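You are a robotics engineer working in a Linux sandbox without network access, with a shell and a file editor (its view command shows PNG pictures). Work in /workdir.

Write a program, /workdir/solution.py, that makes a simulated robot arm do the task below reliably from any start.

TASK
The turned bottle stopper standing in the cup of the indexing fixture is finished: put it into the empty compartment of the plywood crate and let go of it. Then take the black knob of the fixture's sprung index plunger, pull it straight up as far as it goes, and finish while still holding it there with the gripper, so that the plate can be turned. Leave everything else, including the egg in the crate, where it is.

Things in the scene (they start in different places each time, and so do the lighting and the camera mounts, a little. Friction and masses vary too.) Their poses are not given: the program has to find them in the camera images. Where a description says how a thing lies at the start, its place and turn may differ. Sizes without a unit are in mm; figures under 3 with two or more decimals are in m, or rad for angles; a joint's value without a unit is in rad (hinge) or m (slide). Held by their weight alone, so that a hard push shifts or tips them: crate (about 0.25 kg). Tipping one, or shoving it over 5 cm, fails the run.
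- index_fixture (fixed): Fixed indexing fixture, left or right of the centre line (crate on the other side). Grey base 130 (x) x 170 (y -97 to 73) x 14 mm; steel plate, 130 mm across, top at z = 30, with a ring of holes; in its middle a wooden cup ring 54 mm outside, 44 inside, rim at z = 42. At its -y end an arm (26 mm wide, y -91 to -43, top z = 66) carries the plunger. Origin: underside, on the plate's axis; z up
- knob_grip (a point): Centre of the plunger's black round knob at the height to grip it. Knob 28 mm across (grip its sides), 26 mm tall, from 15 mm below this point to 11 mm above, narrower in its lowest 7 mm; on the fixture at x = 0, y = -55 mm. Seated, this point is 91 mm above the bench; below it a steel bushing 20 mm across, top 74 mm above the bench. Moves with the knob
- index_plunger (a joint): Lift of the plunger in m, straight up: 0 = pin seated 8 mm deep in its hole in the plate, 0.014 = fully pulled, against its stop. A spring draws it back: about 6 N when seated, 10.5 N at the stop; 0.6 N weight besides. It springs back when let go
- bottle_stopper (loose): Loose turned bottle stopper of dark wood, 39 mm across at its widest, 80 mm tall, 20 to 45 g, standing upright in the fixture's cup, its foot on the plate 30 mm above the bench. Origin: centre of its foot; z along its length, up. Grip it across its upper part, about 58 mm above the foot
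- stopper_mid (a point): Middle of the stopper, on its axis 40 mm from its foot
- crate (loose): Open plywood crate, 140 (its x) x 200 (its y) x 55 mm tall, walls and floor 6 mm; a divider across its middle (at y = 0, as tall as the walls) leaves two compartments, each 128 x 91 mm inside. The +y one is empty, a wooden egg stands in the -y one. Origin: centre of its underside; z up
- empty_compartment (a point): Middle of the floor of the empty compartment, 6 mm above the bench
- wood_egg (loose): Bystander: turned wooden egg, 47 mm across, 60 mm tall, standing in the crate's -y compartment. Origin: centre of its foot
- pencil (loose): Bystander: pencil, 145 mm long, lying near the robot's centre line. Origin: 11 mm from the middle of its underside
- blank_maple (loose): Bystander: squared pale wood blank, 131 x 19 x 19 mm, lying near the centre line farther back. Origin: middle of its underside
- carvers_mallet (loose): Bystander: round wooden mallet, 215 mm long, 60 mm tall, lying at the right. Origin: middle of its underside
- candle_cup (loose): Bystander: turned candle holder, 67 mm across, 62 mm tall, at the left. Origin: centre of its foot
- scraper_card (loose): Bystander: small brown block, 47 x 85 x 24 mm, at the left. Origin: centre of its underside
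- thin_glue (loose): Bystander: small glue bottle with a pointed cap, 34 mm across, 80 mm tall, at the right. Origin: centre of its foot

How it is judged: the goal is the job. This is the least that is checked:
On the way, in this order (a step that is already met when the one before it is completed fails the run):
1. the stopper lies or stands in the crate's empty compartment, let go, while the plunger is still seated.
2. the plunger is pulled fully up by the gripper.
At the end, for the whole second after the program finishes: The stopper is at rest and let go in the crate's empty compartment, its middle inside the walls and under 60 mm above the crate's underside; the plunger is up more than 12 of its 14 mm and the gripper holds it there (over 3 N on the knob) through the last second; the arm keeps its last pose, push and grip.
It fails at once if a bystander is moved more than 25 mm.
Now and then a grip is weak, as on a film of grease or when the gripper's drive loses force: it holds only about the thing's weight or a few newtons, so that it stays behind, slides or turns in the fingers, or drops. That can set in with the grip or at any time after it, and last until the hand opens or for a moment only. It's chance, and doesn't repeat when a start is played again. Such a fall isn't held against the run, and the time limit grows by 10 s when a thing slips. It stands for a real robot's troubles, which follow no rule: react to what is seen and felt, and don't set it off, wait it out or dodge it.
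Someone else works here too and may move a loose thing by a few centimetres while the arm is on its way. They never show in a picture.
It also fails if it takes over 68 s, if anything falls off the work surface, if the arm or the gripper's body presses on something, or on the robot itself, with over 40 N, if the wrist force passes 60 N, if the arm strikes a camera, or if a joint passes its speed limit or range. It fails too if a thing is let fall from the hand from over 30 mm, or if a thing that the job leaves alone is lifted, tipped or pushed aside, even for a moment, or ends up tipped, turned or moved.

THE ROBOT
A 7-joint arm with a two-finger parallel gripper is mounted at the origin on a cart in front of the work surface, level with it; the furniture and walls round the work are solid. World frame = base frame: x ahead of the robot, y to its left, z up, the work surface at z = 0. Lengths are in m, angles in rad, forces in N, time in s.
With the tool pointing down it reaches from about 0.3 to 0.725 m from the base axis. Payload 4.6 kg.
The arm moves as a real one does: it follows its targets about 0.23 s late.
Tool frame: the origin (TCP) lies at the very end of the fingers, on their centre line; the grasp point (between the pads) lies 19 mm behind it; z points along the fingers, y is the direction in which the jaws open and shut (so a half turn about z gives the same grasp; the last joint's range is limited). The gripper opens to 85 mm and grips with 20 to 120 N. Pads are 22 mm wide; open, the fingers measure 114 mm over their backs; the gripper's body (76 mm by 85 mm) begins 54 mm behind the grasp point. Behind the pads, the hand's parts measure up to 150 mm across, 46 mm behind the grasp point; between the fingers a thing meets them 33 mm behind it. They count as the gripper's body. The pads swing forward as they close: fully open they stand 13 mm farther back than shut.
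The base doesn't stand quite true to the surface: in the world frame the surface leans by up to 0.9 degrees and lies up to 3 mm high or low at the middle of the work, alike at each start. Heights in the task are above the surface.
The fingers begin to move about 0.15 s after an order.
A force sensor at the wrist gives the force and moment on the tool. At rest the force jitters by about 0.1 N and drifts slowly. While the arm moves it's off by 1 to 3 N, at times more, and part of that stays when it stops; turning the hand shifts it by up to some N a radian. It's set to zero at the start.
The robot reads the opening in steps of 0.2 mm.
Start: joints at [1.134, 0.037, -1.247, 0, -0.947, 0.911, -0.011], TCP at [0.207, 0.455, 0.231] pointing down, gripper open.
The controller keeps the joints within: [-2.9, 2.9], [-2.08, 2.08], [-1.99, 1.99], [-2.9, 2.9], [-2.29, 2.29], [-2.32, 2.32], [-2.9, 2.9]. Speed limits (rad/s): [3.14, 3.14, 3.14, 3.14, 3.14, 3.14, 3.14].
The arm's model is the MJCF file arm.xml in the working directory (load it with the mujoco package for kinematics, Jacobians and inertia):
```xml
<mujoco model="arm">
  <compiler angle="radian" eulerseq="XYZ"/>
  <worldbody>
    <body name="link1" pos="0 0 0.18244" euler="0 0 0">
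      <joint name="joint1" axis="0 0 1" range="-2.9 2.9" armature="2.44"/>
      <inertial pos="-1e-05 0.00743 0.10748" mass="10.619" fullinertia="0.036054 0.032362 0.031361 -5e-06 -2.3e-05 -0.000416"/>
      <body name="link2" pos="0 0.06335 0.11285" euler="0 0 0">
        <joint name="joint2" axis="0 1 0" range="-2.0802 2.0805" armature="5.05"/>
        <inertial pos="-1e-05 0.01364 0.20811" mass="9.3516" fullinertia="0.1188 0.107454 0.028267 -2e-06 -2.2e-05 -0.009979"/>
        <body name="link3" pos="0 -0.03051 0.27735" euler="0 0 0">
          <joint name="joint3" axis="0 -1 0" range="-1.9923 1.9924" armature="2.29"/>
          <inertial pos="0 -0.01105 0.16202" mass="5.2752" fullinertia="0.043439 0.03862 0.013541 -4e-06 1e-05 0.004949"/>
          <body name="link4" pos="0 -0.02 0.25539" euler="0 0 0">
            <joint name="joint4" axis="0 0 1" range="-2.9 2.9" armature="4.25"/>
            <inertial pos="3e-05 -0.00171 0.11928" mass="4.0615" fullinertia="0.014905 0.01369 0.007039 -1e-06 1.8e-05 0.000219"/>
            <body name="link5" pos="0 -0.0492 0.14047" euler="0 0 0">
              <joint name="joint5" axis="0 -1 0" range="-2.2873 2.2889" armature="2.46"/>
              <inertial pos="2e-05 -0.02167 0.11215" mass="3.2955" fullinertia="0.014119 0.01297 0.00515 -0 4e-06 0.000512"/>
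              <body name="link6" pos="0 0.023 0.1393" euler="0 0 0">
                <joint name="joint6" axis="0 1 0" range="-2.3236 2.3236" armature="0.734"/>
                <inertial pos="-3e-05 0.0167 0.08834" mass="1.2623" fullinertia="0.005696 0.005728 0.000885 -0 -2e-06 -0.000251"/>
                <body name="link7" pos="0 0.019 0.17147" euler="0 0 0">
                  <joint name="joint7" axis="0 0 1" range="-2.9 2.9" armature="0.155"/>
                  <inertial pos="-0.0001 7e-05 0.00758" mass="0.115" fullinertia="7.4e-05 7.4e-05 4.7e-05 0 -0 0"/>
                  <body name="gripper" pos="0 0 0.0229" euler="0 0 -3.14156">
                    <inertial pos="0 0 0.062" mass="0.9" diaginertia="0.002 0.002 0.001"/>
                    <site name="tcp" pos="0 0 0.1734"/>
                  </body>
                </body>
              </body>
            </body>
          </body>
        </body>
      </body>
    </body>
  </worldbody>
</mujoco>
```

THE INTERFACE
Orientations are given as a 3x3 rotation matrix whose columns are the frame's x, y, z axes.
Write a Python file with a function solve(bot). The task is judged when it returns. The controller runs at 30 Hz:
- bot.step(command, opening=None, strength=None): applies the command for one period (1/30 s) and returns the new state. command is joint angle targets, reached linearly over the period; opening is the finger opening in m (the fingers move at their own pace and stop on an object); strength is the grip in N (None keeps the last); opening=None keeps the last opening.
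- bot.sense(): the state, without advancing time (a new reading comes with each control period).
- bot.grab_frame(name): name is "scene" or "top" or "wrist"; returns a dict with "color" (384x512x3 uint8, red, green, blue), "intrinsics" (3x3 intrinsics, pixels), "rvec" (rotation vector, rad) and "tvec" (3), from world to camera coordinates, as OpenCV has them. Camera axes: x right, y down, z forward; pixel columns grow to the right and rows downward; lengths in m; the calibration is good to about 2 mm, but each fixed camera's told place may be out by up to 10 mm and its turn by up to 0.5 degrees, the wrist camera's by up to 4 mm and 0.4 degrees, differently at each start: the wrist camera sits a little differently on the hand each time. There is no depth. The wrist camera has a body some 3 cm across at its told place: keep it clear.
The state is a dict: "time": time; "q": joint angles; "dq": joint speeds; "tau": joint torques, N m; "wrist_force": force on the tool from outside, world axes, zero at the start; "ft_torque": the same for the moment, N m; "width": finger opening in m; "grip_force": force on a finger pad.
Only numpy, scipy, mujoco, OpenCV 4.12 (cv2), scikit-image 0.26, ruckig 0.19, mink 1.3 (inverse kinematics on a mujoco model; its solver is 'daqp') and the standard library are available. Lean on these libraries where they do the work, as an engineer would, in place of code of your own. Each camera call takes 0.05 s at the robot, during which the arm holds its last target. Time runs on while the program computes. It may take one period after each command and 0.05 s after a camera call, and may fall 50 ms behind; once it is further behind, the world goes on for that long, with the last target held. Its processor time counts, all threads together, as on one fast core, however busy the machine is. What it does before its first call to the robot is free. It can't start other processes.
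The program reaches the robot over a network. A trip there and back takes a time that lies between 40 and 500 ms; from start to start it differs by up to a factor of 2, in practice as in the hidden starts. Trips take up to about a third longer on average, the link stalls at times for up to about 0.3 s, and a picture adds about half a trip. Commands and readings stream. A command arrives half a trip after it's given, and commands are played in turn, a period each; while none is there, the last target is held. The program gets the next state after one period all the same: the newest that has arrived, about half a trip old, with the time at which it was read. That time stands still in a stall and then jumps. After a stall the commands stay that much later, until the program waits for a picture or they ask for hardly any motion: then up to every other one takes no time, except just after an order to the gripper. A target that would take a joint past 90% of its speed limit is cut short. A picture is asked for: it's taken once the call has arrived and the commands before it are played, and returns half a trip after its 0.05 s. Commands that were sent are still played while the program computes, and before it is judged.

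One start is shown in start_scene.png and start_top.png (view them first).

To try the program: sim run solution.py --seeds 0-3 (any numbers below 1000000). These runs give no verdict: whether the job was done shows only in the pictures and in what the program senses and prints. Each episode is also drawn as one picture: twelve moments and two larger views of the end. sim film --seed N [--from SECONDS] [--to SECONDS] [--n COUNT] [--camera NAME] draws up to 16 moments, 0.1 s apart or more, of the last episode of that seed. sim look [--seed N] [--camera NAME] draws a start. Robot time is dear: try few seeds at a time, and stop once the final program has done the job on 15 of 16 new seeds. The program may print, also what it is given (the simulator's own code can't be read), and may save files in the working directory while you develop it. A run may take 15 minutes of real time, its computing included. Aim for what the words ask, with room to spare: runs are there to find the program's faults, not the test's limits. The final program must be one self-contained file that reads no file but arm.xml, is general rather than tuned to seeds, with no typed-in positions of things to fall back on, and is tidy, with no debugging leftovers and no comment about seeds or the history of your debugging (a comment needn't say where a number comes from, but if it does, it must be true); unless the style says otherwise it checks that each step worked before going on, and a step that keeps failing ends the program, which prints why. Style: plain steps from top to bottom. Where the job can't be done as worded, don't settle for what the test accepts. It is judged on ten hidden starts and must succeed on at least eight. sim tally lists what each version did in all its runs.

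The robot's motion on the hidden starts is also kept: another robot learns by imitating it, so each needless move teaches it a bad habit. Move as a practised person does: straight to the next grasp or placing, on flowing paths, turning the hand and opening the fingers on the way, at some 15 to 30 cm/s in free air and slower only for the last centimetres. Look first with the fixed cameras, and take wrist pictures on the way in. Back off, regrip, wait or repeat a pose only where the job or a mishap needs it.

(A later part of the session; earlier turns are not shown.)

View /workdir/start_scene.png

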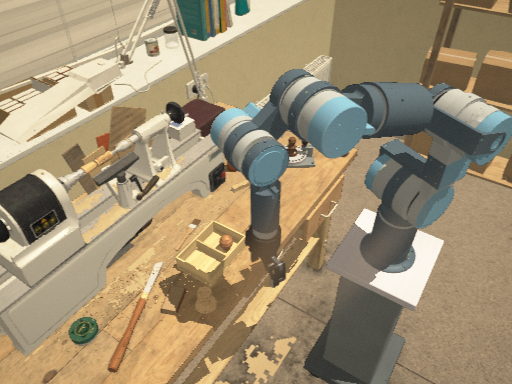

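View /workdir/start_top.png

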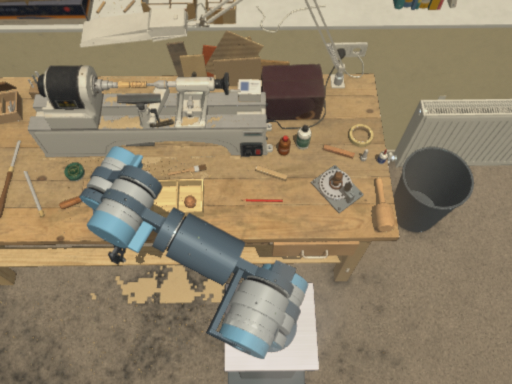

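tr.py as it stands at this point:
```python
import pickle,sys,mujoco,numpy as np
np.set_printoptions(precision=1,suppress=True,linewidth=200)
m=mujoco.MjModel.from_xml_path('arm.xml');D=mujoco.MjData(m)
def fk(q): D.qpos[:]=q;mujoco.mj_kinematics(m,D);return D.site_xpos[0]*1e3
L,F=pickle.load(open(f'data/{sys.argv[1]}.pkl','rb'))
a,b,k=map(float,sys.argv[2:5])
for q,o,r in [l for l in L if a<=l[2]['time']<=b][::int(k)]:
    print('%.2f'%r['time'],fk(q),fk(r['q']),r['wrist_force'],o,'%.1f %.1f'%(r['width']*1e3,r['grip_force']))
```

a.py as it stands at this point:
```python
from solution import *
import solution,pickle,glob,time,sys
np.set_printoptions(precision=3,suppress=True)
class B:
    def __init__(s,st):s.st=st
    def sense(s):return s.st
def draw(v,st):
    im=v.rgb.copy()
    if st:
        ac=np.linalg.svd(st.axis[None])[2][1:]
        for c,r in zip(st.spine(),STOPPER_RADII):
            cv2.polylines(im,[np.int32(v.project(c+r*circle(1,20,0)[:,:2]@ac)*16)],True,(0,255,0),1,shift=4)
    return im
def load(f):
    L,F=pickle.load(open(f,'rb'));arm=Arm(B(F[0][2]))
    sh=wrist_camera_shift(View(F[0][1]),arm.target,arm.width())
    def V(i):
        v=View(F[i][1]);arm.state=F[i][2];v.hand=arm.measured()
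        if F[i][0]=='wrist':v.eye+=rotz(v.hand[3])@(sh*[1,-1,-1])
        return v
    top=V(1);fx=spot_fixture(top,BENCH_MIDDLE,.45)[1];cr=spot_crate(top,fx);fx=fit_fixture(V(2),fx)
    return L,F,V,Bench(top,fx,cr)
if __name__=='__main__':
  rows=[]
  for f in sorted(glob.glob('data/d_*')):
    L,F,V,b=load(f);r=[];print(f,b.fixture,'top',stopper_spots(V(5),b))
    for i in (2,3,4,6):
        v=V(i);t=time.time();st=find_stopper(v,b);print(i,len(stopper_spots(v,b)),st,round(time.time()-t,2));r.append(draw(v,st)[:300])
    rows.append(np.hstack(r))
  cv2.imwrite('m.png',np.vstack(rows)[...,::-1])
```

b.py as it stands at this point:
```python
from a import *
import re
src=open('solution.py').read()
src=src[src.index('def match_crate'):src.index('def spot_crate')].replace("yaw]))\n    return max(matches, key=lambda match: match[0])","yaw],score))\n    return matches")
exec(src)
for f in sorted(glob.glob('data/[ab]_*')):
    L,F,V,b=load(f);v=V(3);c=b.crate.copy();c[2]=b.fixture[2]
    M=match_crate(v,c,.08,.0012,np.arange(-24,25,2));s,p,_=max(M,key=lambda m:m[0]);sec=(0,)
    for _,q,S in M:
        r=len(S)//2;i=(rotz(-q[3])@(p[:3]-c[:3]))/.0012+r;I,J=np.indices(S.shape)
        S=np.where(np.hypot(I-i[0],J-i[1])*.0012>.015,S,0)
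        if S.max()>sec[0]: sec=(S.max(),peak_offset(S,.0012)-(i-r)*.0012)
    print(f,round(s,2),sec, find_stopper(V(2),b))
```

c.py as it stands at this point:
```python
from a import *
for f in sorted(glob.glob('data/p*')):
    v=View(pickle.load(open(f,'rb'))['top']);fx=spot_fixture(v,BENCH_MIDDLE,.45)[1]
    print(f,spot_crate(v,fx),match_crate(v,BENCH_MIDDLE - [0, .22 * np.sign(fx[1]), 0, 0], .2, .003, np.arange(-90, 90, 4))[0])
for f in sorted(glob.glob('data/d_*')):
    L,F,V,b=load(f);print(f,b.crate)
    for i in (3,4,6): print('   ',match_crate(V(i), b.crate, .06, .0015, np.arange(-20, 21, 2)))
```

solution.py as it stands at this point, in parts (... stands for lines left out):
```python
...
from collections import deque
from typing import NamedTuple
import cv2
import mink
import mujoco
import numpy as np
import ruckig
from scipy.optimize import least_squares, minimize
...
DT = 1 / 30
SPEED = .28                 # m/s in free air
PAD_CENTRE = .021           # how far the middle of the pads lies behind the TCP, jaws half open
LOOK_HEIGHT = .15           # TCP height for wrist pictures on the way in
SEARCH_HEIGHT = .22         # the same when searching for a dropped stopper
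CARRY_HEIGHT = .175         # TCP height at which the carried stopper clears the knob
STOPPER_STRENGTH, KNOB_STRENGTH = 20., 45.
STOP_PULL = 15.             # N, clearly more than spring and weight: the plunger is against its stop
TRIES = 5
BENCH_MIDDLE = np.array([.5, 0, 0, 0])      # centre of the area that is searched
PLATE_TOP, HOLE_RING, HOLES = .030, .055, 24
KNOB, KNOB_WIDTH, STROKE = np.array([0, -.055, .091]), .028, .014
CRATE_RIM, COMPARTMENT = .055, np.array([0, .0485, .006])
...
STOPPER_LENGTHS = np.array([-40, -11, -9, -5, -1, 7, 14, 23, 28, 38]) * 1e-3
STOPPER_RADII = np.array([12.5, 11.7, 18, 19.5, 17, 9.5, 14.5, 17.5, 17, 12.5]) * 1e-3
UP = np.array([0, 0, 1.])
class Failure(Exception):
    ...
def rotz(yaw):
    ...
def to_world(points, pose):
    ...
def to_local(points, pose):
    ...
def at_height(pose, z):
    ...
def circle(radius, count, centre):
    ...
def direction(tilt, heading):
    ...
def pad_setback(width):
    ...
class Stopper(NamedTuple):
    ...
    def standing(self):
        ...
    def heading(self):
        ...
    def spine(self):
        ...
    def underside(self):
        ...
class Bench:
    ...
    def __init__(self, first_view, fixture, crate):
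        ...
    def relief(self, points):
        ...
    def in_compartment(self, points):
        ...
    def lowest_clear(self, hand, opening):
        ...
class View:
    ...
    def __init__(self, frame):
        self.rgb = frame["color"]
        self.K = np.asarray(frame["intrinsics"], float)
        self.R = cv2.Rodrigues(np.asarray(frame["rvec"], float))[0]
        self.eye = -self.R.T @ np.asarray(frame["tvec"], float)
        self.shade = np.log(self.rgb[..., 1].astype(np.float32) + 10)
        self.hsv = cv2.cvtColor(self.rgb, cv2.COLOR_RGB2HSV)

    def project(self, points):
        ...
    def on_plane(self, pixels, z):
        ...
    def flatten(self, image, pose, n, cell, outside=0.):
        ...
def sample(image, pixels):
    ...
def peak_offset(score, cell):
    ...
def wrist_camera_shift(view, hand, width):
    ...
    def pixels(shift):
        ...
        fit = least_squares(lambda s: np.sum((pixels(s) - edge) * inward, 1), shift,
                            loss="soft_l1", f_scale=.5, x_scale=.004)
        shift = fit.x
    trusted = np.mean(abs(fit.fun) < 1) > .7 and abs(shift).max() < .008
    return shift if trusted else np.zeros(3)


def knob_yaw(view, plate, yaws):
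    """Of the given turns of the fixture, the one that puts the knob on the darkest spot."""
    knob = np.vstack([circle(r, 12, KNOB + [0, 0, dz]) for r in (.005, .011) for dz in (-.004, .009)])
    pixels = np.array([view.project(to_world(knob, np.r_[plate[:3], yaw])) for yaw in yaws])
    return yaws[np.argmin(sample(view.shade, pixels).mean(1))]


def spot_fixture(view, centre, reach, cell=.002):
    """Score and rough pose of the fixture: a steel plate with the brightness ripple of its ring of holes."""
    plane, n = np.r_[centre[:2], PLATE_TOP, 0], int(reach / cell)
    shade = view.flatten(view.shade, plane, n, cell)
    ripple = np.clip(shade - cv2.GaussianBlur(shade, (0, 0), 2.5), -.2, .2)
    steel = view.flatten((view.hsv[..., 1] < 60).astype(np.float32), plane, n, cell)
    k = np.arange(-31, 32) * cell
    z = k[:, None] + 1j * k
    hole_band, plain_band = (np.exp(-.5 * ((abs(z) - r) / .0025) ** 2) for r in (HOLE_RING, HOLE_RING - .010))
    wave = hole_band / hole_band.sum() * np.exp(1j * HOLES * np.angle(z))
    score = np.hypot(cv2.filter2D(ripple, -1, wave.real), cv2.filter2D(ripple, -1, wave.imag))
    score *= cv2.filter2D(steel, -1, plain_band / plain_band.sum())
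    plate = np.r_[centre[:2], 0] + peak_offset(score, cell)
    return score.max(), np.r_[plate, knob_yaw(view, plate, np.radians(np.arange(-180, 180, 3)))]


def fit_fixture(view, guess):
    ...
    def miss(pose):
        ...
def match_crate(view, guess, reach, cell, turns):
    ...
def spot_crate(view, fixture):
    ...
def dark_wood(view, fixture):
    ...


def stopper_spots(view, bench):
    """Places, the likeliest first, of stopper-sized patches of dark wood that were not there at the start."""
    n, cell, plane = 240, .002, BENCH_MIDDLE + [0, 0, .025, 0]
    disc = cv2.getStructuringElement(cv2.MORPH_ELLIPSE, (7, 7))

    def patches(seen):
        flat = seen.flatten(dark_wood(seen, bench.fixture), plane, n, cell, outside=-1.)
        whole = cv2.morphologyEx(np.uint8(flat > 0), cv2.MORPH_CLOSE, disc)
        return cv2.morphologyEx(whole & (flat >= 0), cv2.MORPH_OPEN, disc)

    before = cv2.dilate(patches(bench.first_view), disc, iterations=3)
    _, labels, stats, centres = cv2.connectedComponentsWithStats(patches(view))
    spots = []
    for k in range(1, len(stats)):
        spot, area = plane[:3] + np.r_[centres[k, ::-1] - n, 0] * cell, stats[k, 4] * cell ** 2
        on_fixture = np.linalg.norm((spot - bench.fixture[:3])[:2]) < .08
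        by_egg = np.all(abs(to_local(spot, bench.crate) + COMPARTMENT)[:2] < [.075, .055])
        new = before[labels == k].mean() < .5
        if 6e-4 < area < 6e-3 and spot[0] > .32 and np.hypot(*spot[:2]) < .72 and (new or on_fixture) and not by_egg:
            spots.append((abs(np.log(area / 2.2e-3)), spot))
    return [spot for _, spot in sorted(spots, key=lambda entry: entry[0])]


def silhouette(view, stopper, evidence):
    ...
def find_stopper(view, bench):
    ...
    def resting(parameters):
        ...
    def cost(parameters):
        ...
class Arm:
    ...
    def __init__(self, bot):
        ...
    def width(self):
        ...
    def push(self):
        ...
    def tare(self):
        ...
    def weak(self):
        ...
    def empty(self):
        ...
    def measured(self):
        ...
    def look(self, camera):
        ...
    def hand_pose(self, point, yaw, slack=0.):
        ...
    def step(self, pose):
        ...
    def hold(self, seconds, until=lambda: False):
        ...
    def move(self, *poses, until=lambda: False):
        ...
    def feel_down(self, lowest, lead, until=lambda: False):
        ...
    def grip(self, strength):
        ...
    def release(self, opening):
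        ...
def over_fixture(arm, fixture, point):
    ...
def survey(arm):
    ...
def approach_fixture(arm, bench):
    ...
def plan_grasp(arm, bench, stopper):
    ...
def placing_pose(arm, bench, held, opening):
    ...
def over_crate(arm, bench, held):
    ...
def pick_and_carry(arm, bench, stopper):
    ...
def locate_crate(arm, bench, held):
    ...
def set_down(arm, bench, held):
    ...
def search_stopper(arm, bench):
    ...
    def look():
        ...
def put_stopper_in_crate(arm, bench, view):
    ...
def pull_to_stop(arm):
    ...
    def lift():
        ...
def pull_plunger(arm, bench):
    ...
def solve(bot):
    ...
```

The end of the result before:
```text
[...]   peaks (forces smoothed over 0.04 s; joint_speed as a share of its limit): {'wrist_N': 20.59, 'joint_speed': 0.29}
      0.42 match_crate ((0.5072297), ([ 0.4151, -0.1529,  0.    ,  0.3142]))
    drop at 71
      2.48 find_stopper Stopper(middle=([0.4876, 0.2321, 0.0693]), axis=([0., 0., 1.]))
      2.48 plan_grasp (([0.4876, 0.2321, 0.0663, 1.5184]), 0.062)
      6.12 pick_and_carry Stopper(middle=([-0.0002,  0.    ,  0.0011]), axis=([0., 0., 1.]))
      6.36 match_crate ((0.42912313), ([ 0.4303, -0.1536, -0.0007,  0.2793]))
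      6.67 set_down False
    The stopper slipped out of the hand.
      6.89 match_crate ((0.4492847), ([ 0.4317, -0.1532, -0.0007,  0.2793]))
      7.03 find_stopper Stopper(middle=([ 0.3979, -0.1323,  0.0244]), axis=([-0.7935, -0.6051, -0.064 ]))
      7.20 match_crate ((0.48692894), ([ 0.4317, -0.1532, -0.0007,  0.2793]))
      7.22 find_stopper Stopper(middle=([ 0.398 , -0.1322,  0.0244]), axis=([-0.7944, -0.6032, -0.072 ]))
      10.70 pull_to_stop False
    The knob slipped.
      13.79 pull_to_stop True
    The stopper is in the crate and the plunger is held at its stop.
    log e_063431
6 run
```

```bash
cd /workdir; python tr.py e_010247 8.2 10 2; cat > b.py <<'E'
from a import *
rows=[]
for f,idx in (('e_105485',(3,5,6,4)),('e_941495',(3,7,8,4)),('e_010247',(2,4,6,7))):
    L,F,V,b=load(f'data/{f}.pkl');print(f,b.fixture,[x[0] for x in F])
    rows.append(np.hstack([V(i).rgb for i in idx]))
    rows.append(np.hstack([np.uint8(dark_wood(V(i),b.fixture)*127+128)[...,None].repeat(3,2) for i in idx]))
    print([stopper_spots(V(i),b) for i in idx])
cv2.imwrite('m.png',np.vstack(rows[:5])[...,::-1])
E
python b.py; ls -t pics | head
```

View /workdir/m.png

```text
8.27 [466.1 -92.1 147.3] [466.1 -92.1 147.3] [ 0.5 -0.1  0.2] 0.062 62.0 0.0
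8.33 [466.2 -91.7 147.3] [466.1 -92.1 147.3] [0.7 0.  0.1] 0.062 62.0 0.0
8.39 [467.  -89.4 147.4] [466.1 -92.1 147.3] [ 0.5 -0.   0.3] 0.062 62.0 0.0
8.46 [468.9 -83.6 147.5] [466.1 -92.1 147.3] [ 0.5 -0.2  0.3] 0.062 62.0 0.0
8.53 [472.  -74.1 147.6] [466.1 -92.1 147.3] [ 0.2 -0.   0.3] 0.062 62.0 0.0
8.60 [476.4 -60.8 147.7] [466.2 -91.6 147.3] [ 0.5 -0.7 -0. ] 0.062 62.0 0.0
8.67 [481.7 -44.5 148. ] [466.6 -89.5 147.2] [ 0.  -0.8 -0.5] 0.062 62.0 0.0
8.73 [487.5 -26.9 148.2] [467.9 -85.1 147. ] [-0.5 -0.5 -0.8] 0.062 62.0 0.0
8.80 [493.3  -9.2 148.4] [470.4 -78.  147.2] [-0.6 -0.9 -0.5] 0.062 62.0 0.0
8.87 [499.1   8.6 148.6] [474.1 -68.  147.4] [-0.2 -0.4 -0.6] 0.062 62.0 0.0
8.93 [505.   26.3 148.9] [478.5 -55.5 147.6] [ 0.3 -0.9  0.5] 0.062 62.0 0.0
9.00 [510.8  44.  149.1] [483.5 -41.1 147.8] [ 0.5 -0.5  0.3] 0.062 62.0 0.0
9.07 [516.6  61.7 149.3] [488.8 -25.5 148.1] [ 0.3 -1.1  0.2] 0.062 62.0 0.0
9.13 [522.1  78.4 149.5] [494.4  -9.1 148.3] [ 0.1  0.3 -0.1] 0.062 62.0 0.0
9.20 [526.7  92.5 149. ] [500.1   7.9 148.6] [1.4 1.3 0.2] 0.062 62.0 0.0
9.26 [530.1 102.8 146. ] [505.1  22.8 148.8] [-0.2  1.3  0.7] 0.062 62.0 0.0
9.33 [532.2 109.3 139.2] [511.3  41.6 149.1] [0.1 0.3 1. ] 0.062 62.0 0.0
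9.40 [533.2 112.3 128.6] [516.5  57.6 149.1] [ 0.3  0.5 -0.6] 0.062 62.0 0.0
9.47 [533.4 112.9 115.5] [521.3  72.3 148.5] [0.8 0.8 1.2] 0.062 62.0 0.0
9.53 [533.4 112.9 101.8] [525.3  84.8 146.3] [1.6 0.8 0.5] 0.062 62.0 0.0
9.59 [533.4 112.9  89.3] [527.6  93.5 142.4] [0.4 0.8 0.7] 0.062 62.0 0.0
9.67 [533.4 112.9  79.7] [530.2 101.4 134.8] [0.8 1.  1.4] 0.062 62.0 0.0
9.72 [533.4 112.9  74. ] [531.9 105.5 126.8] [0.4 1.3 0.4] 0.062 62.0 0.0
9.78 [533.4 112.9  71.9] [532.7 108.1 117.3] [0.1 0.4 0.4] 0.062 62.0 0.0
9.87 [533.4 112.9  71.5] [533.1 110.3 103.2] [ 0.4  0.7 -0.9] 0.062 62.0 0.0
e_105485 [ 0.527  0.173 -0.    -0.747] ['wrist', 'top', 'wrist', 'wrist', 'top', 'wrist', 'wrist', 'wrist', 'wrist', 'wrist']
[[], [], [array([0.528, 0.139, 0.025]), array([0.521, 0.182, 0.025])], [array([0.468, 0.307, 0.025]), array([0.506, 0.442, 0.025])]]
e_941495 [ 0.41  -0.131  0.001  0.626] ['wrist', 'top', 'wrist', 'wrist', 'top', 'wrist', 'wrist', 'wrist', 'wrist', 'wrist', 'top', 'wrist', 'wrist', 'wrist', 'wrist', 'top', 'wrist', 'wrist', 'wrist', 'wrist', 'top', 'wrist', 'wrist', 'wrist', 'wrist', 'top', 'wrist', 'wrist', 'wrist']
[[], [array([ 0.484, -0.157,  0.025])], [], [array([ 0.475, -0.165,  0.025])]]
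e_010247 [ 0.545  0.167 -0.    -0.214] ['wrist', 'top', 'wrist', 'wrist', 'wrist', 'wrist', 'wrist', 'wrist']
[[array([0.525, 0.147, 0.025])], [array([ 0.464, -0.079,  0.025])], [array([ 0.421, -0.076,  0.025])], [array([ 0.423, -0.076,  0.025])]]
film_50_25.png
film_50_24.png
film_50_23.png
film_50_22.png
film_50_21.png
film_50_20.png
part_0_15.png
film_44_19.png
film_44_18.png
film_44_17.png
```

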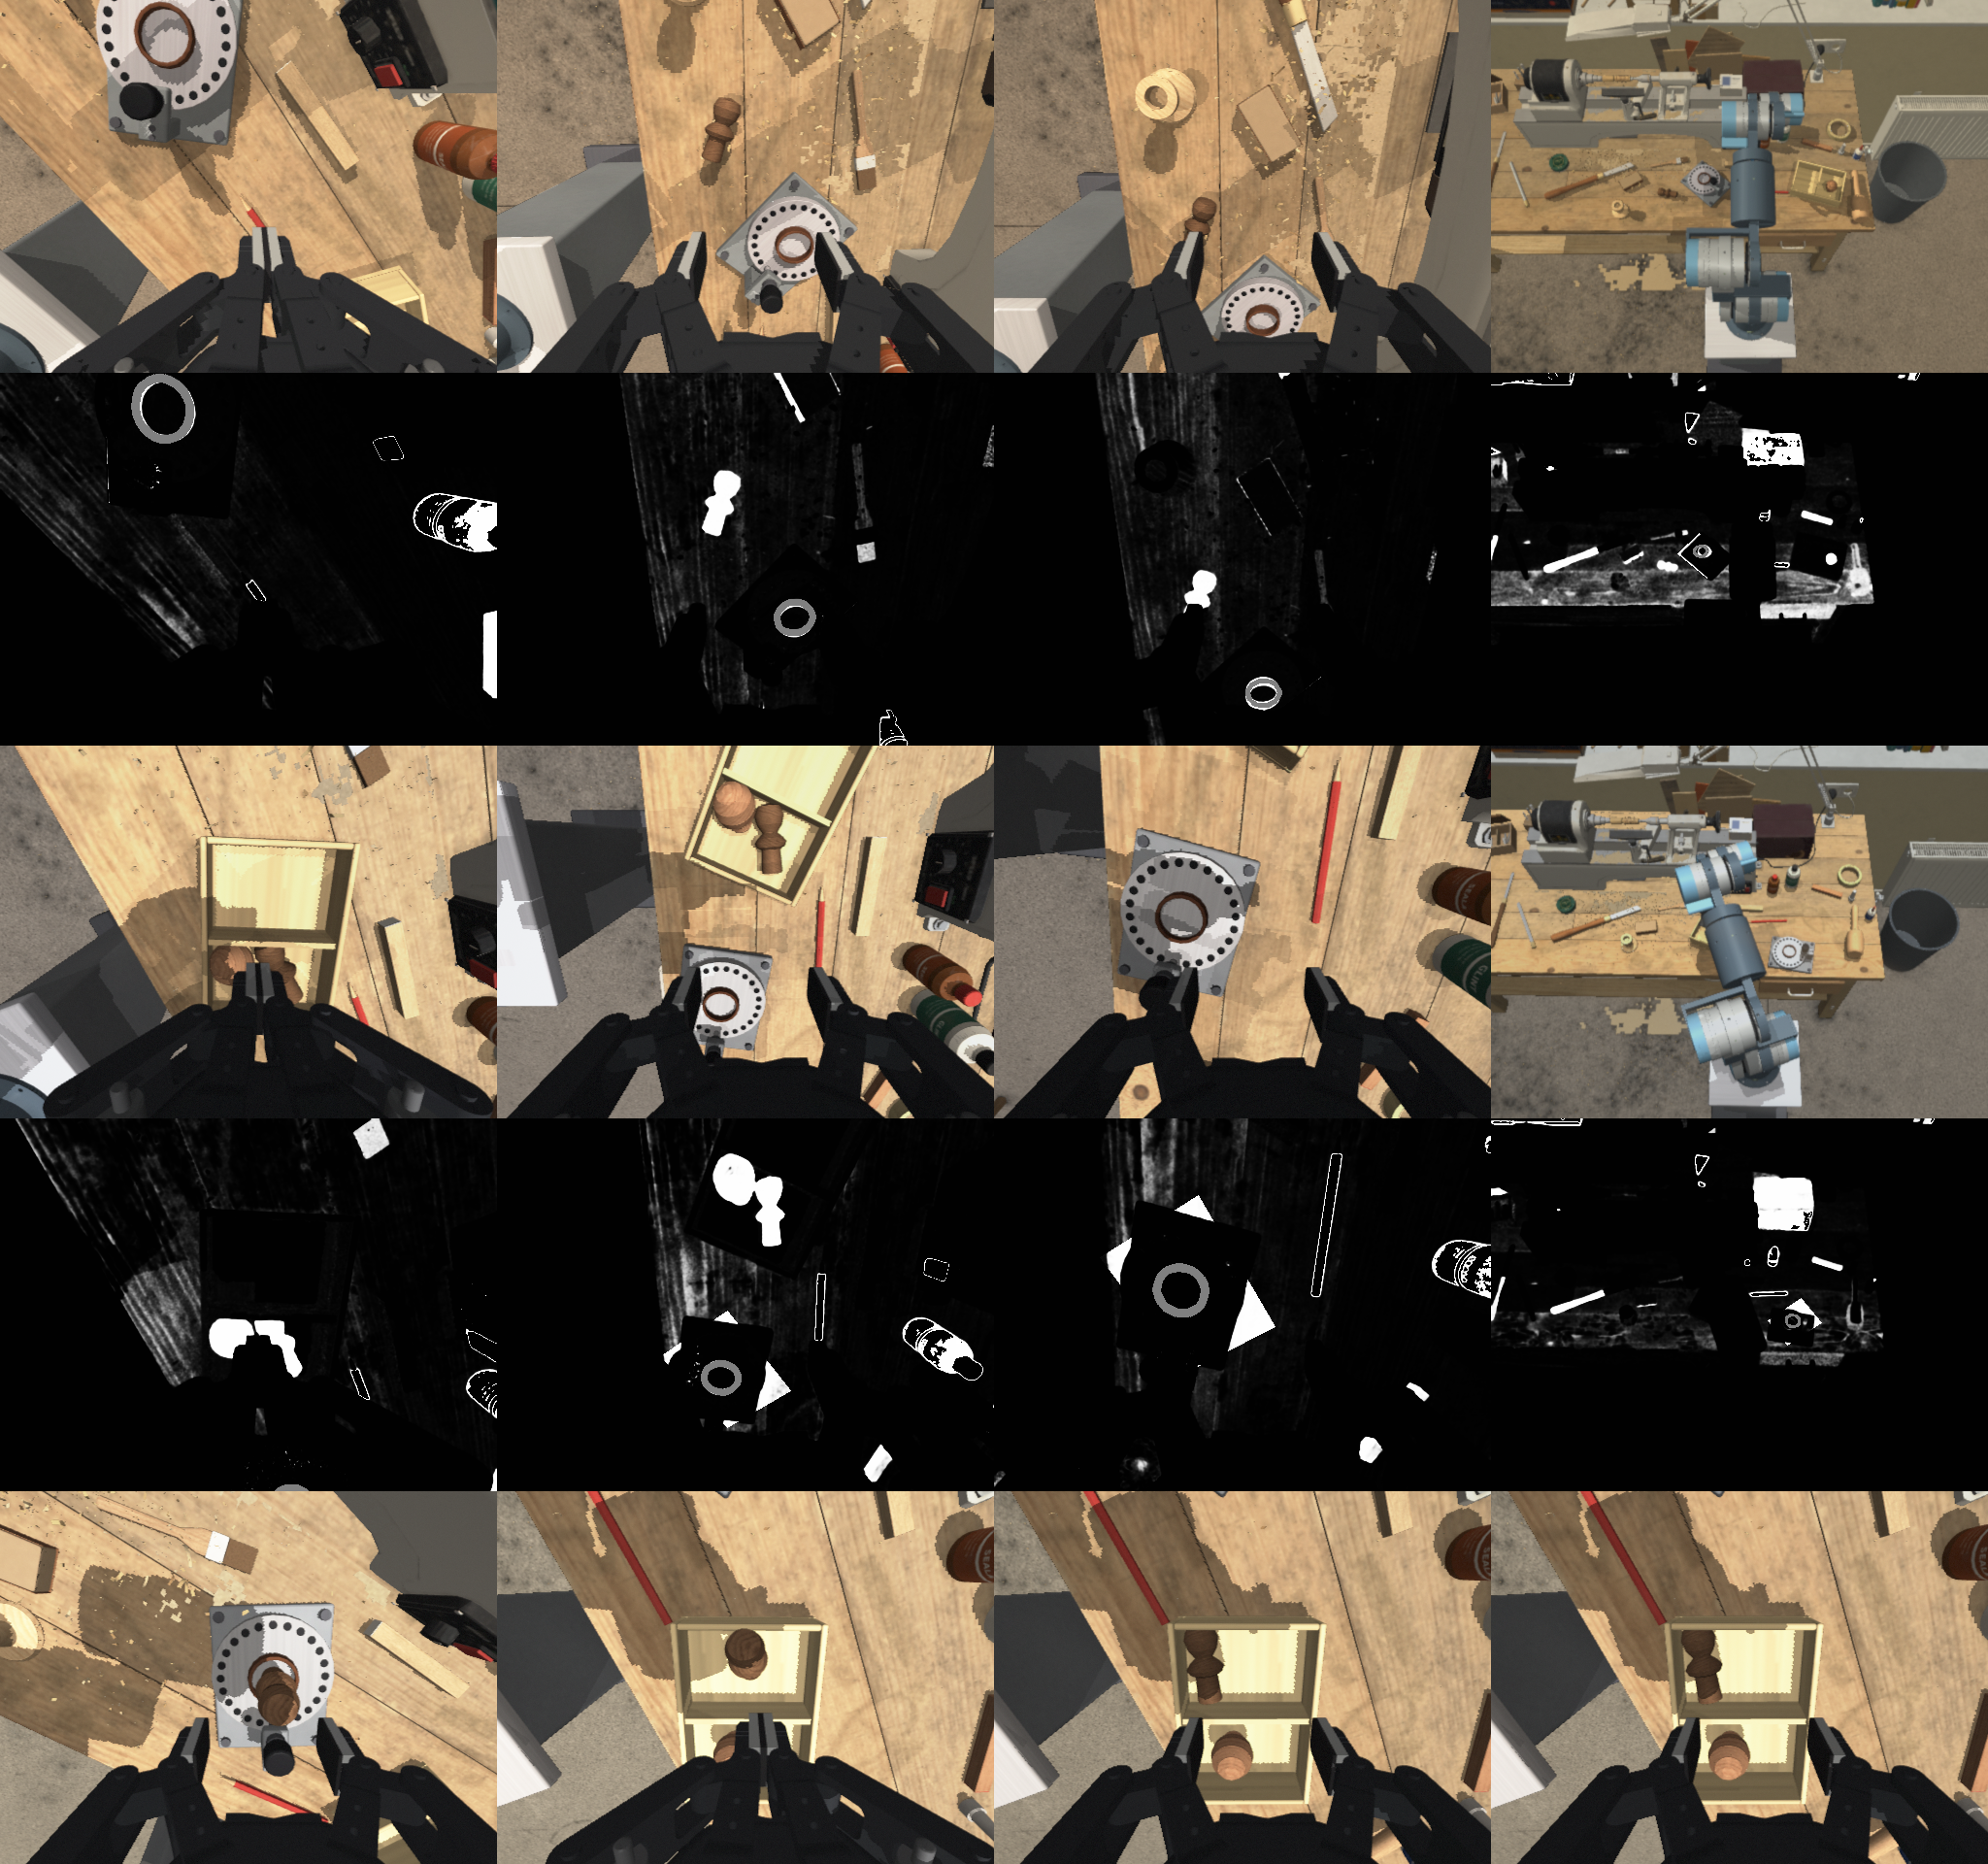

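```bash
cd /workdir; python - <<'E'
s=open('solution.py').read()
a=s.index("def knob_yaw");b=s.index("def spot_fixture")
s=s[:a]+'''def fixture_yaw(view, plate, yaws):
    """Of the given turns of the fixture, the one that best puts the base on grey steel and the knob on black."""
    knob = np.vstack([circle(r, 12, KNOB + [0, 0, dz]) for r in (.005, .011) for dz in (-.004, .009)])
    base = np.array([(x, y, .014) for x in np.linspace(-.061, .061, 15) for y in np.linspace(-.093, .069, 19)
                     if np.hypot(x, y) > .075 and abs(x) > .02])

    def mean(image, points):
        return sample(image, np.array([view.project(to_world(points, np.r_[plate[:3], yaw])) for yaw in yaws])).mean(1)

    return yaws[np.argmax(mean(view.steel, base) - .4 * mean(view.shade, knob))]


'''+s[b:]
s=s.replace("knob_yaw(","fixture_yaw(")
s=s.replace("cv2.COLOR_RGB2HSV)\n","cv2.COLOR_RGB2HSV)\n        self.steel = np.float32((self.hsv[..., 1] < 60) & (self.hsv[..., 2] > 50))\n",1)
s=s.replace("view.flatten((view.hsv[..., 1] < 60).astype(np.float32), plane","view.flatten(view.steel, plane")
s=s.replace('''    def patches(seen):''','''    def patches(seen, level):''').replace("np.uint8(flat > 0)","np.uint8(flat > level)")
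s=s.replace("patches(bench.first_view), disc, iterations=3","patches(bench.first_view, .95), disc, iterations=3").replace("patches(view))","patches(view, .2))")
open('solution.py','w').write(s)
E
cat > c.py <<'E'
from a import *
src=open('solution.py').read()
src=src[src.index('def fixture_yaw'):src.index('def spot_fixture')].replace("    return yaws[np.argmax(mean(view.steel, base) - .4 * mean(view.shade, knob))]","    S=mean(view.steel, base) - .4 * mean(view.shade, knob);k=np.argmax(S);far=abs(np.angle(np.exp(1j*(yaws-yaws[k]))))>(.1 if len(yaws)==24 else .4);M.append(round(float(S[k]-S[far].max()),2));return yaws[k]")
M=solution.M=[];exec(src,solution.__dict__)
for f in sorted(glob.glob('data/[abcde]_*')):
    L,F,V,b=load(f);M.clear();s,t=spot_fixture(V(1),BENCH_MIDDLE,.45);w=fit_fixture(V(2),t)
    print(f,round(s,3),t[3].round(2),w[3].round(2),M)
for f in sorted(glob.glob('data/p*')):
    d=pickle.load(open(f,'rb'));M.clear();print(f,*[spot_fixture(View(d[c]),BENCH_MIDDLE,.45) for c in('top','scene')],M)
for f in ('e_105485','e_941495'):
    L,F,V,b=load(f'data/{f}.pkl')
    for i in range(3,9): print(F[i][0],stopper_spots(V(i),b),F[i][0]=='wrist' and find_stopper(V(i),b))
E
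python c.py | sed 's/np.float32//g;s/array//g'; python a.py | cut -c1-150; python tr.py e_465628 9.1 14 5;  python tr.py e_465628 16 22.6 8
```

View /workdir/pics/film_50_22.png

```text
data/a_096389.pkl 0.042 0.42 0.44 [0.64, 0.77, 0.67]
data/a_470843.pkl 0.037 -0.68 -0.67 [0.71, 1.01, 0.7]
data/a_685291.pkl 0.048 0.21 0.24 [0.69, 0.92, 0.73]
data/a_927597.pkl 0.037 -0.52 -0.5 [0.63, 0.98, 0.79]
data/b_050448.pkl 0.038 -0.47 -0.44 [0.47, 0.7, 0.69]
data/b_346138.pkl 0.045 -0.58 -0.54 [0.83, 0.79, 0.79]
data/b_448594.pkl 0.033 -0.26 -0.24 [0.35, 0.67, 0.56]
data/b_734413.pkl 0.046 0.0 -0.01 [0.68, 0.78, 0.68]
data/c_407851.pkl 0.046 -0.31 -0.32 [0.63, 0.88, 0.71]
data/c_442924.pkl 0.033 -0.63 -0.63 [0.91, 0.8, 0.81]
data/c_603342.pkl 0.038 0.0 -0.01 [0.67, 0.65, 0.65]
data/c_624908.pkl 0.039 -0.26 -0.26 [0.67, 0.59, 0.64]
data/c_741544.pkl 0.034 -0.79 -0.81 [0.77, 0.73, 0.78]
data/c_811407.pkl 0.041 0.31 0.32 [0.71, 0.65, 0.56]
data/d_166547.pkl 0.042 -0.21 -0.15 [0.51, 0.77, 0.55]
data/d_342231.pkl 0.043 0.26 0.28 [0.58, 1.04, 0.8]
data/d_467040.pkl 0.047 0.05 0.04 [0.54, 0.53, 0.53]
data/d_802347.pkl 0.042 0.05 0.09 [0.69, 0.76, 0.78]
data/d_829003.pkl 0.05 -0.1 -0.06 [0.63, 0.81, 0.78]
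data/d_925445.pkl 0.047 -0.26 -0.21 [0.73, 0.78, 0.77]
data/e_010247.pkl 0.034 -0.99 -1.0 [0.7, 0.54, 0.64]
data/e_063431.pkl 0.037 0.0 0.01 [0.47, 0.77, 0.64]
data/e_105485.pkl 0.037 -0.73 -0.75 [0.8, 1.07, 0.76]
data/e_465628.pkl 0.044 0.37 0.38 [0.68, 0.94, 0.81]
data/e_563947.pkl 0.035 0.0 0.01 [0.54, 0.86, 0.66]
data/e_941495.pkl 0.047 -0.16 -0.16 [0.58, 0.52, 0.61]
data/p00.pkl ((0.04230932), ([ 0.552, -0.184,  0.   ,  0.419])) ((0.012480927), ([ 0.05 , -0.078,  0.   ,  2.88 ])) [0.64, 0.02]
data/p01.pkl ((0.036731407), ([ 0.47 ,  0.208,  0.   , -0.681])) ((0.04292473), ([ 0.452,  0.214,  0.   , -0.681])) [0.71, 0.22]
data/p02.pkl ((0.04785615), ([0.442, 0.114, 0.   , 0.209])) ((0.033922754), ([0.448, 0.126, 0.   , 0.262])) [0.68, 0.08]
data/p03.pkl ((0.04135904), ([ 0.432,  0.26 ,  0.   , -0.209])) ((0.050842155), ([ 0.442,  0.264,  0.   , -0.157])) [0.51, 0.36]
data/p04.pkl ((0.046769857), ([ 0.428, -0.276,  0.   , -0.262])) ((0.041633), ([ 0.446, -0.276,  0.   , -0.262])) [0.74, 0.4]
data/p05.pkl ((0.037092164), ([ 0.488,  0.246,  0.   , -0.524])) ((0.052382898), ([ 0.466,  0.264,  0.   , -0.576])) [0.64, 0.56]
data/p06.pkl ((0.04198881), ([0.458, 0.154, 0.   , 0.052])) ((0.032187525), ([ 0.468,  0.16 ,  0.   , -1.309])) [0.69, 0.08]
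data/p07.pkl ((0.049974862), ([ 0.486, -0.094,  0.   , -0.105])) ((0.020587772), ([ 0.46 , -0.09 ,  0.   ,  3.089])) [0.63, 0.06]
data/p08.pkl ((0.04278214), ([0.482, 0.312, 0.   , 0.262])) ((0.05820415), ([0.494, 0.312, 0.   , 0.262])) [0.57, 0.43]
data/p09.pkl ((0.04647979), ([ 0.43 , -0.242,  0.   ,  0.052])) ((0.052420694), ([ 0.412, -0.228,  0.   ,  0.052])) [0.54, 0.38]
data/p10.pkl ((0.0387022), ([ 0.432,  0.184,  0.   , -0.471])) ((0.021801637), ([ 0.432,  0.186,  0.   , -0.367])) [0.47, 0.36]
data/p11.pkl ((0.032952126), ([ 0.44 ,  0.314,  0.   , -0.262])) ((0.06264264), ([ 0.45 ,  0.314,  0.   , -0.367])) [0.31, 0.5]
data/p12.pkl ((0.044717453), ([ 0.506, -0.254,  0.   , -0.576])) ((0.014475965), ([0.844, 0.294, 0.   , 1.466])) [0.83, 0.02]
data/p13.pkl ((0.045929246), ([0.516, 0.09 , 0.   , 0.   ])) ((0.034014527), ([ 0.498,  0.084,  0.   , -1.361])) [0.68, 0.11]
data/p14.pkl ((0.040712003), ([ 0.576, -0.14 ,  0.   ,  0.314])) ((0.010775029), ([ 0.06 ,  0.026,  0.   , -2.932])) [0.71, 0.03]
data/p15.pkl ((0.037860997), ([0.506, 0.098, 0.   , 0.   ])) ((0.037428886), ([ 0.528,  0.102,  0.   , -1.361])) [0.67, 0.08]
data/p16.pkl ((0.046652906), ([ 0.448, -0.232,  0.   , -0.314])) ((0.042158168), ([ 0.446, -0.196,  0.   , -0.419])) [0.63, 0.45]
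data/p17.pkl ((0.0390471), ([ 0.488,  0.232,  0.   , -0.262])) ((0.060394906), ([ 0.478,  0.23 ,  0.   , -0.367])) [0.68, 0.58]
data/p18.pkl ((0.033593133), ([ 0.564, -0.15 ,  0.   , -0.628])) ((0.012494681), ([ 0.054, -0.076,  0.   , -2.199])) [0.91, 0.02]
data/p19.pkl ((0.03340147), ([ 0.572, -0.198,  0.   , -0.785])) ((0.021412287), ([ 0.054, -0.08 ,  0.   , -3.142])) [0.76, 0.02]
wrist [] None
top [([0.468, 0.307, 0.025]), ([0.505, 0.444, 0.025])] False
wrist [([0.432, 0.33 , 0.025])] Stopper(middle=([0.432, 0.331, 0.019]), axis=([ 0.373,  0.926, -0.062]))
wrist [([0.437, 0.346, 0.025]), ([0.528, 0.138, 0.025]), ([0.521, 0.182, 0.025])] Stopper(middle=([0.437, 0.35 , 0.036]), axis=([0.338, 0.65 , 0.681]))
wrist [] None
wrist [([0.43 , 0.318, 0.025])] Stopper(middle=([0.434, 0.332, 0.02 ]), axis=([0.422, 0.888, 0.181]))
wrist [] None
top [([ 0.45 , -0.198,  0.025])] False
wrist [] None
wrist [] None
wrist [] None
wrist [] None
data/d_166547.pkl [ 0.444  0.263  0.    -0.154] top [array([0.537, 0.063, 0.025]), array([ 0.343, -0.414,  0.025])]
2 1 Stopper(middle=array([0.446, 0.263, 0.07 ]), axis=array([0., 0., 1.])) 0.11
3 1 Stopper(middle=array([0.555, 0.065, 0.03 ]), axis=array([-0.777,  0.408,  0.48 ])) 0.11
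4 2 Stopper(middle=array([0.558, 0.064, 0.019]), axis=array([ 0.898, -0.431, -0.088])) 0.1
6 2 Stopper(middle=array([0.558, 0.065, 0.019]), axis=array([ 0.906, -0.417, -0.065])) 0.1
data/d_342231.pkl [ 0.481  0.318 -0.001  0.278] top [array([0.476, 0.432, 0.025]), array([ 0.363, -0.414,  0.025])]
2 1 Stopper(middle=array([0.482, 0.317, 0.069]), axis=array([0., 0., 1.])) 0.11
3 0 None 0.03
4 0 None 0.03
6 0 None 0.03
data/d_467040.pkl [ 0.419 -0.242  0.001  0.04 ] top [array([0.55 , 0.124, 0.025]), array([ 0.402, -0.409,  0.025])]
2 1 Stopper(middle=array([ 0.418, -0.244,  0.071]), axis=array([0., 0., 1.])) 0.11
3 1 Stopper(middle=array([0.497, 0.056, 0.021]), axis=array([-0.653,  0.756, -0.037])) 0.11
4 2 Stopper(middle=array([0.556, 0.12 , 0.028]), axis=array([ 0.871, -0.28 , -0.405])) 0.11
6 1 Stopper(middle=array([0.555, 0.121, 0.026]), axis=array([-0.911,  0.274,  0.308])) 0.11
data/d_802347.pkl [0.455 0.156 0.    0.088] top [array([ 0.358, -0.432,  0.025])]
2 1 Stopper(middle=array([0.455, 0.154, 0.07 ]), axis=array([0., 0., 1.])) 0.11
3 1 Stopper(middle=array([0.582, 0.036, 0.02 ]), axis=array([-0.83 , -0.557,  0.01 ])) 0.11
4 1 Stopper(middle=array([0.602, 0.009, 0.019]), axis=array([-0.284, -0.958, -0.047])) 0.11
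6 1 Stopper(middle=array([0.603, 0.009, 0.02 ]), axis=array([-0.303, -0.953, -0.011])) 0.11
data/d_829003.pkl [ 0.477 -0.097  0.001 -0.06 ] top [array([ 0.367, -0.395,  0.025])]
2 1 Stopper(middle=array([ 0.478, -0.099,  0.071]), axis=array([0., 0., 1.])) 0.1
3 0 None 0.03
4 1 Stopper(middle=array([0.407, 0.028, 0.02 ]), axis=array([-0.998,  0.05 , -0.042])) 0.1
6 1 Stopper(middle=array([0.408, 0.028, 0.02 ]), axis=array([-0.997,  0.073,  0.   ])) 0.1
data/d_925445.pkl [ 0.434 -0.272  0.001 -0.21 ] top [array([ 0.428, -0.444,  0.025])]
2 3 Stopper(middle=array([ 0.436, -0.273,  0.071]), axis=array([0., 0., 1.])) 0.1
3 1 Stopper(middle=array([ 0.501, -0.076,  0.021]), axis=array([-0.981, -0.193,  0.003])) 0.1
4 1 Stopper(middle=array([ 0.558, -0.077,  0.021]), axis=array([-0.716, -0.692, -0.094])) 0.1
6 1 Stopper(middle=array([ 0.576, -0.1  ,  0.021]), axis=array([-0.807, -0.59 ,  0.034])) 0.1
9.18 [490.5 -68.3 150. ] [490.9 -67.4 150.2] [-0.   0.5 -0. ] 0.056 62.0 0.0
9.34 [488.6 -71.9 144.9] [490.6 -68.  150. ] [ 0.2 -0.1  0.1] 0.056 62.0 0.0
9.51 [486.5 -75.9 126.6] [489.9 -69.5 148.2] [0.6 0.3 0.3] 0.056 55.9 0.0
9.67 [486.4 -76.   90.8] [487.6 -72.9 139.2] [-0.  -0.   0.1] 0.056 55.9 0.0
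9.83 [486.4 -76.   50.6] [487.4 -75.2 117.3] [-0.1 -0.7  1.3] 0.056 55.9 0.0
10.01 [486.4 -76.   29.8] [487.2 -75.9  80.8] [ 0.6 -0.8  0.1] 0.056 55.9 0.0
10.17 [486.4 -76.   27.6] [486.7 -76.   50.8] [ 0.4  0.5 -0.3] 0.056 55.9 0.0
10.33 [486.4 -76.   27.6] [486.5 -76.   34.8] [-0.3 -1.   0.2] 0.056 55.9 0.0
10.50 [486.4 -76.   27.3] [486.6 -76.   29.9] [ 0.3  0.2 -0. ] 0.056 55.9 0.0
10.67 [486.4 -76.   25.5] [486.6 -76.   28.3] [-0.   0.   0.1] 0.056 55.9 0.0
10.84 [486.4 -76.   24.1] [486.5 -76.   26.8] [-0.2 -0.3  0.6] 0.056 55.9 0.0
11.00 [486.4 -76.   22.7] [486.5 -76.   25.4] [-0.2 -0.4  0.3] 0.056 55.9 0.0
11.16 [486.4 -76.   21.2] [486.4 -76.   24.1] [ 0.2 -0.1  0.6] 0.056 55.9 0.0
11.33 [486.4 -76.   19.8] [486.4 -76.   22.6] [ 0.1 -0.2  0.4] 0.056 55.9 0.0
11.50 [486.4 -76.   18.4] [486.4 -76.   21.1] [ 0.  -0.1  0. ] 0.056 55.9 0.0
11.67 [486.4 -76.   17. ] [486.4 -76.   19.7] [ 0.  -0.2  0.1] 0.056 55.9 0.0
11.84 [486.4 -76.   15.7] [486.4 -76.   18.2] [ 0.3 -0.4  0.2] 0.056 55.9 0.0
12.00 [486.4 -76.   14.1] [486.4 -76.   16.9] [-0.2 -0.6 -0. ] 0.056 55.9 0.0
12.17 [486.4 -76.   12.7] [486.4 -76.   15.4] [-0.3 -0.2  0.3] 0.056 55.9 0.0
12.34 [486.4 -76.   11.3] [486.4 -76.   13.9] [-0.2 -0.1 -0. ] 0.056 55.9 0.0
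12.50 [486.4 -76.    9.8] [486.4 -76.   12.6] [-0.4 -0.5  0.2] 0.056 55.9 0.0
12.68 [486.4 -76.    8.7] [486.4 -76.   11.1] [-0.1 -0.4  0.5] 0.056 55.9 0.0
12.83 [486.4 -76.    8.7] [486.4 -76.    9.8] [ 0.  -0.3  0.3] 0.056 55.9 0.0
13.00 [486.4 -76.    9.2] [486.4 -76.    9. ] [-0.4 -0.1  0.3] 0.0 55.9 0.0
13.17 [486.4 -76.   10.2] [486.4 -76.    8.8] [-0.1 -0.2 -0.3] 0.0 50.2 0.0
13.34 [486.4 -76.   10.2] [486.5 -76.    9. ] [-1.1  1.2  6.1] 0.0 37.0 19.4
13.50 [486.4 -76.   14.8] [486.5 -76.    9.1] [ 0.2 -0.  -0.3] 0.0 36.8 20.0
13.68 [486.4 -76.   41. ] [486.2 -76.   10.8] [ 0.1 -0.6 -0.2] 0.0 36.6 10.2
13.84 [486.4 -76.   85.6] [486.3 -76.   22.8] [-0.3  0.9 -1.3] 0.0 35.8 21.3
14.00 [486.4 -76.  131.8] [486.9 -76.1  51. ] [ 0.1 -0.2 -0.7] 0.0 35.8 21.3
16.02 [477.1 228.3 146.2] [471.6 225.4 150.6] [-0.   0.9 -0.2] 0.0 35.8 21.3
16.28 [487.1 230.4 111.7] [476.3 228.2 146.1] [-0.6  0.3  0. ] 0.0 35.8 21.3
16.54 [487.1 230.4  68.9] [485.6 230.5 118.9] [0.1 1.3 0.2] 0.0 35.8 21.3
16.82 [487.1 230.4  65.4] [486.9 230.4  78.3] [-0.4  1.3 -0.8] 0.0 35.8 21.3
17.08 [487.1 230.4  64.7] [487.2 230.5  67.4] [-0.1  0.5 -0.4] 0.0 35.8 21.3
17.36 [487.1 230.4  62.5] [487.2 230.5  65.2] [-0.3  1.  -0.5] 0.0 35.8 21.3
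17.62 [487.1 230.4  60.2] [487.1 230.4  62.9] [-0.4  0.5  0.1] 0.0 35.8 21.3
17.89 [487.1 230.4  57.9] [487.1 230.4  60.6] [-0.6  0.7  0.2] 0.0 35.8 21.3
18.15 [487.1 230.4  55.7] [487.1 230.4  58.4] [-0.6  0.9 -0.2] 0.0 35.8 21.3
18.43 [487.1 230.4  53.5] [487.1 230.4  56.2] [-0.1  0.9 -0. ] 0.0 35.8 21.3
18.68 [487.1 230.4  51.3] [487.1 230.4  54. ] [ 0.   0.6 -0.1] 0.0 35.8 21.3
18.90 [487.1 230.4  49.2] [487.1 230.4  52.2] [-0.1  0.6 -0.4] 0.0 35.8 21.3
19.23 [487.1 230.4  47.1] [487.1 230.4  49.9] [-0.6  0.9 -0.4] 0.0 35.8 21.3
19.49 [487.1 230.4  45.1] [487.1 230.4  47.7] [-0.4  0.8 -0.2] 0.0 35.8 21.3
19.75 [487.1 230.4  42.7] [487.1 230.4  45.5] [-0.6  1.2 -0.2] 0.0 35.8 21.3
20.02 [487.1 230.4  40.4] [487.1 230.4  43.1] [-0.7  0.5 -0.2] 0.0 35.8 21.3
20.29 [487.1 230.4  38.1] [487.1 230.4  40.7] [-0.7  0.8 -0.1] 0.0 35.8 21.3
20.55 [487.1 230.4  35.9] [487.1 230.4  38.5] [-0.1  1.  -0.2] 0.0 35.8 21.3
20.71 [487.1 230.4  34.2] [487.1 230.4  37.2] [ 0.   0.9 -0.3] 0.0 35.8 21.3
21.08 [487.1 230.4  31.8] [487.1 230.5  34.5] [-0.3  0.6 -0.4] 0.0 35.8 21.3
21.35 [487.1 230.4  29.4] [487.1 230.5  32.1] [-0.3  0.6 -0.2] 0.0 35.8 21.3
21.62 [487.1 230.4  27.1] [487.1 230.5  29.8] [-0.4  1.1 -0. ] 0.0 35.8 21.3
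21.89 [487.1 230.4  26.4] [487.1 230.5  27.4] [-0.2  0.8 -0.2] 0.0 35.8 21.3
22.15 [487.1 230.4  26.4] [487.1 230.5  26.6] [-0.2  0.9 -0.2] 0.048960000000000004 35.8 21.3
22.42 [487.1 230.4  31. ] [487.1 230.5  26.5] [-0.2  0.6 -0.1] 0.048960000000000004 49.0 0.0
```

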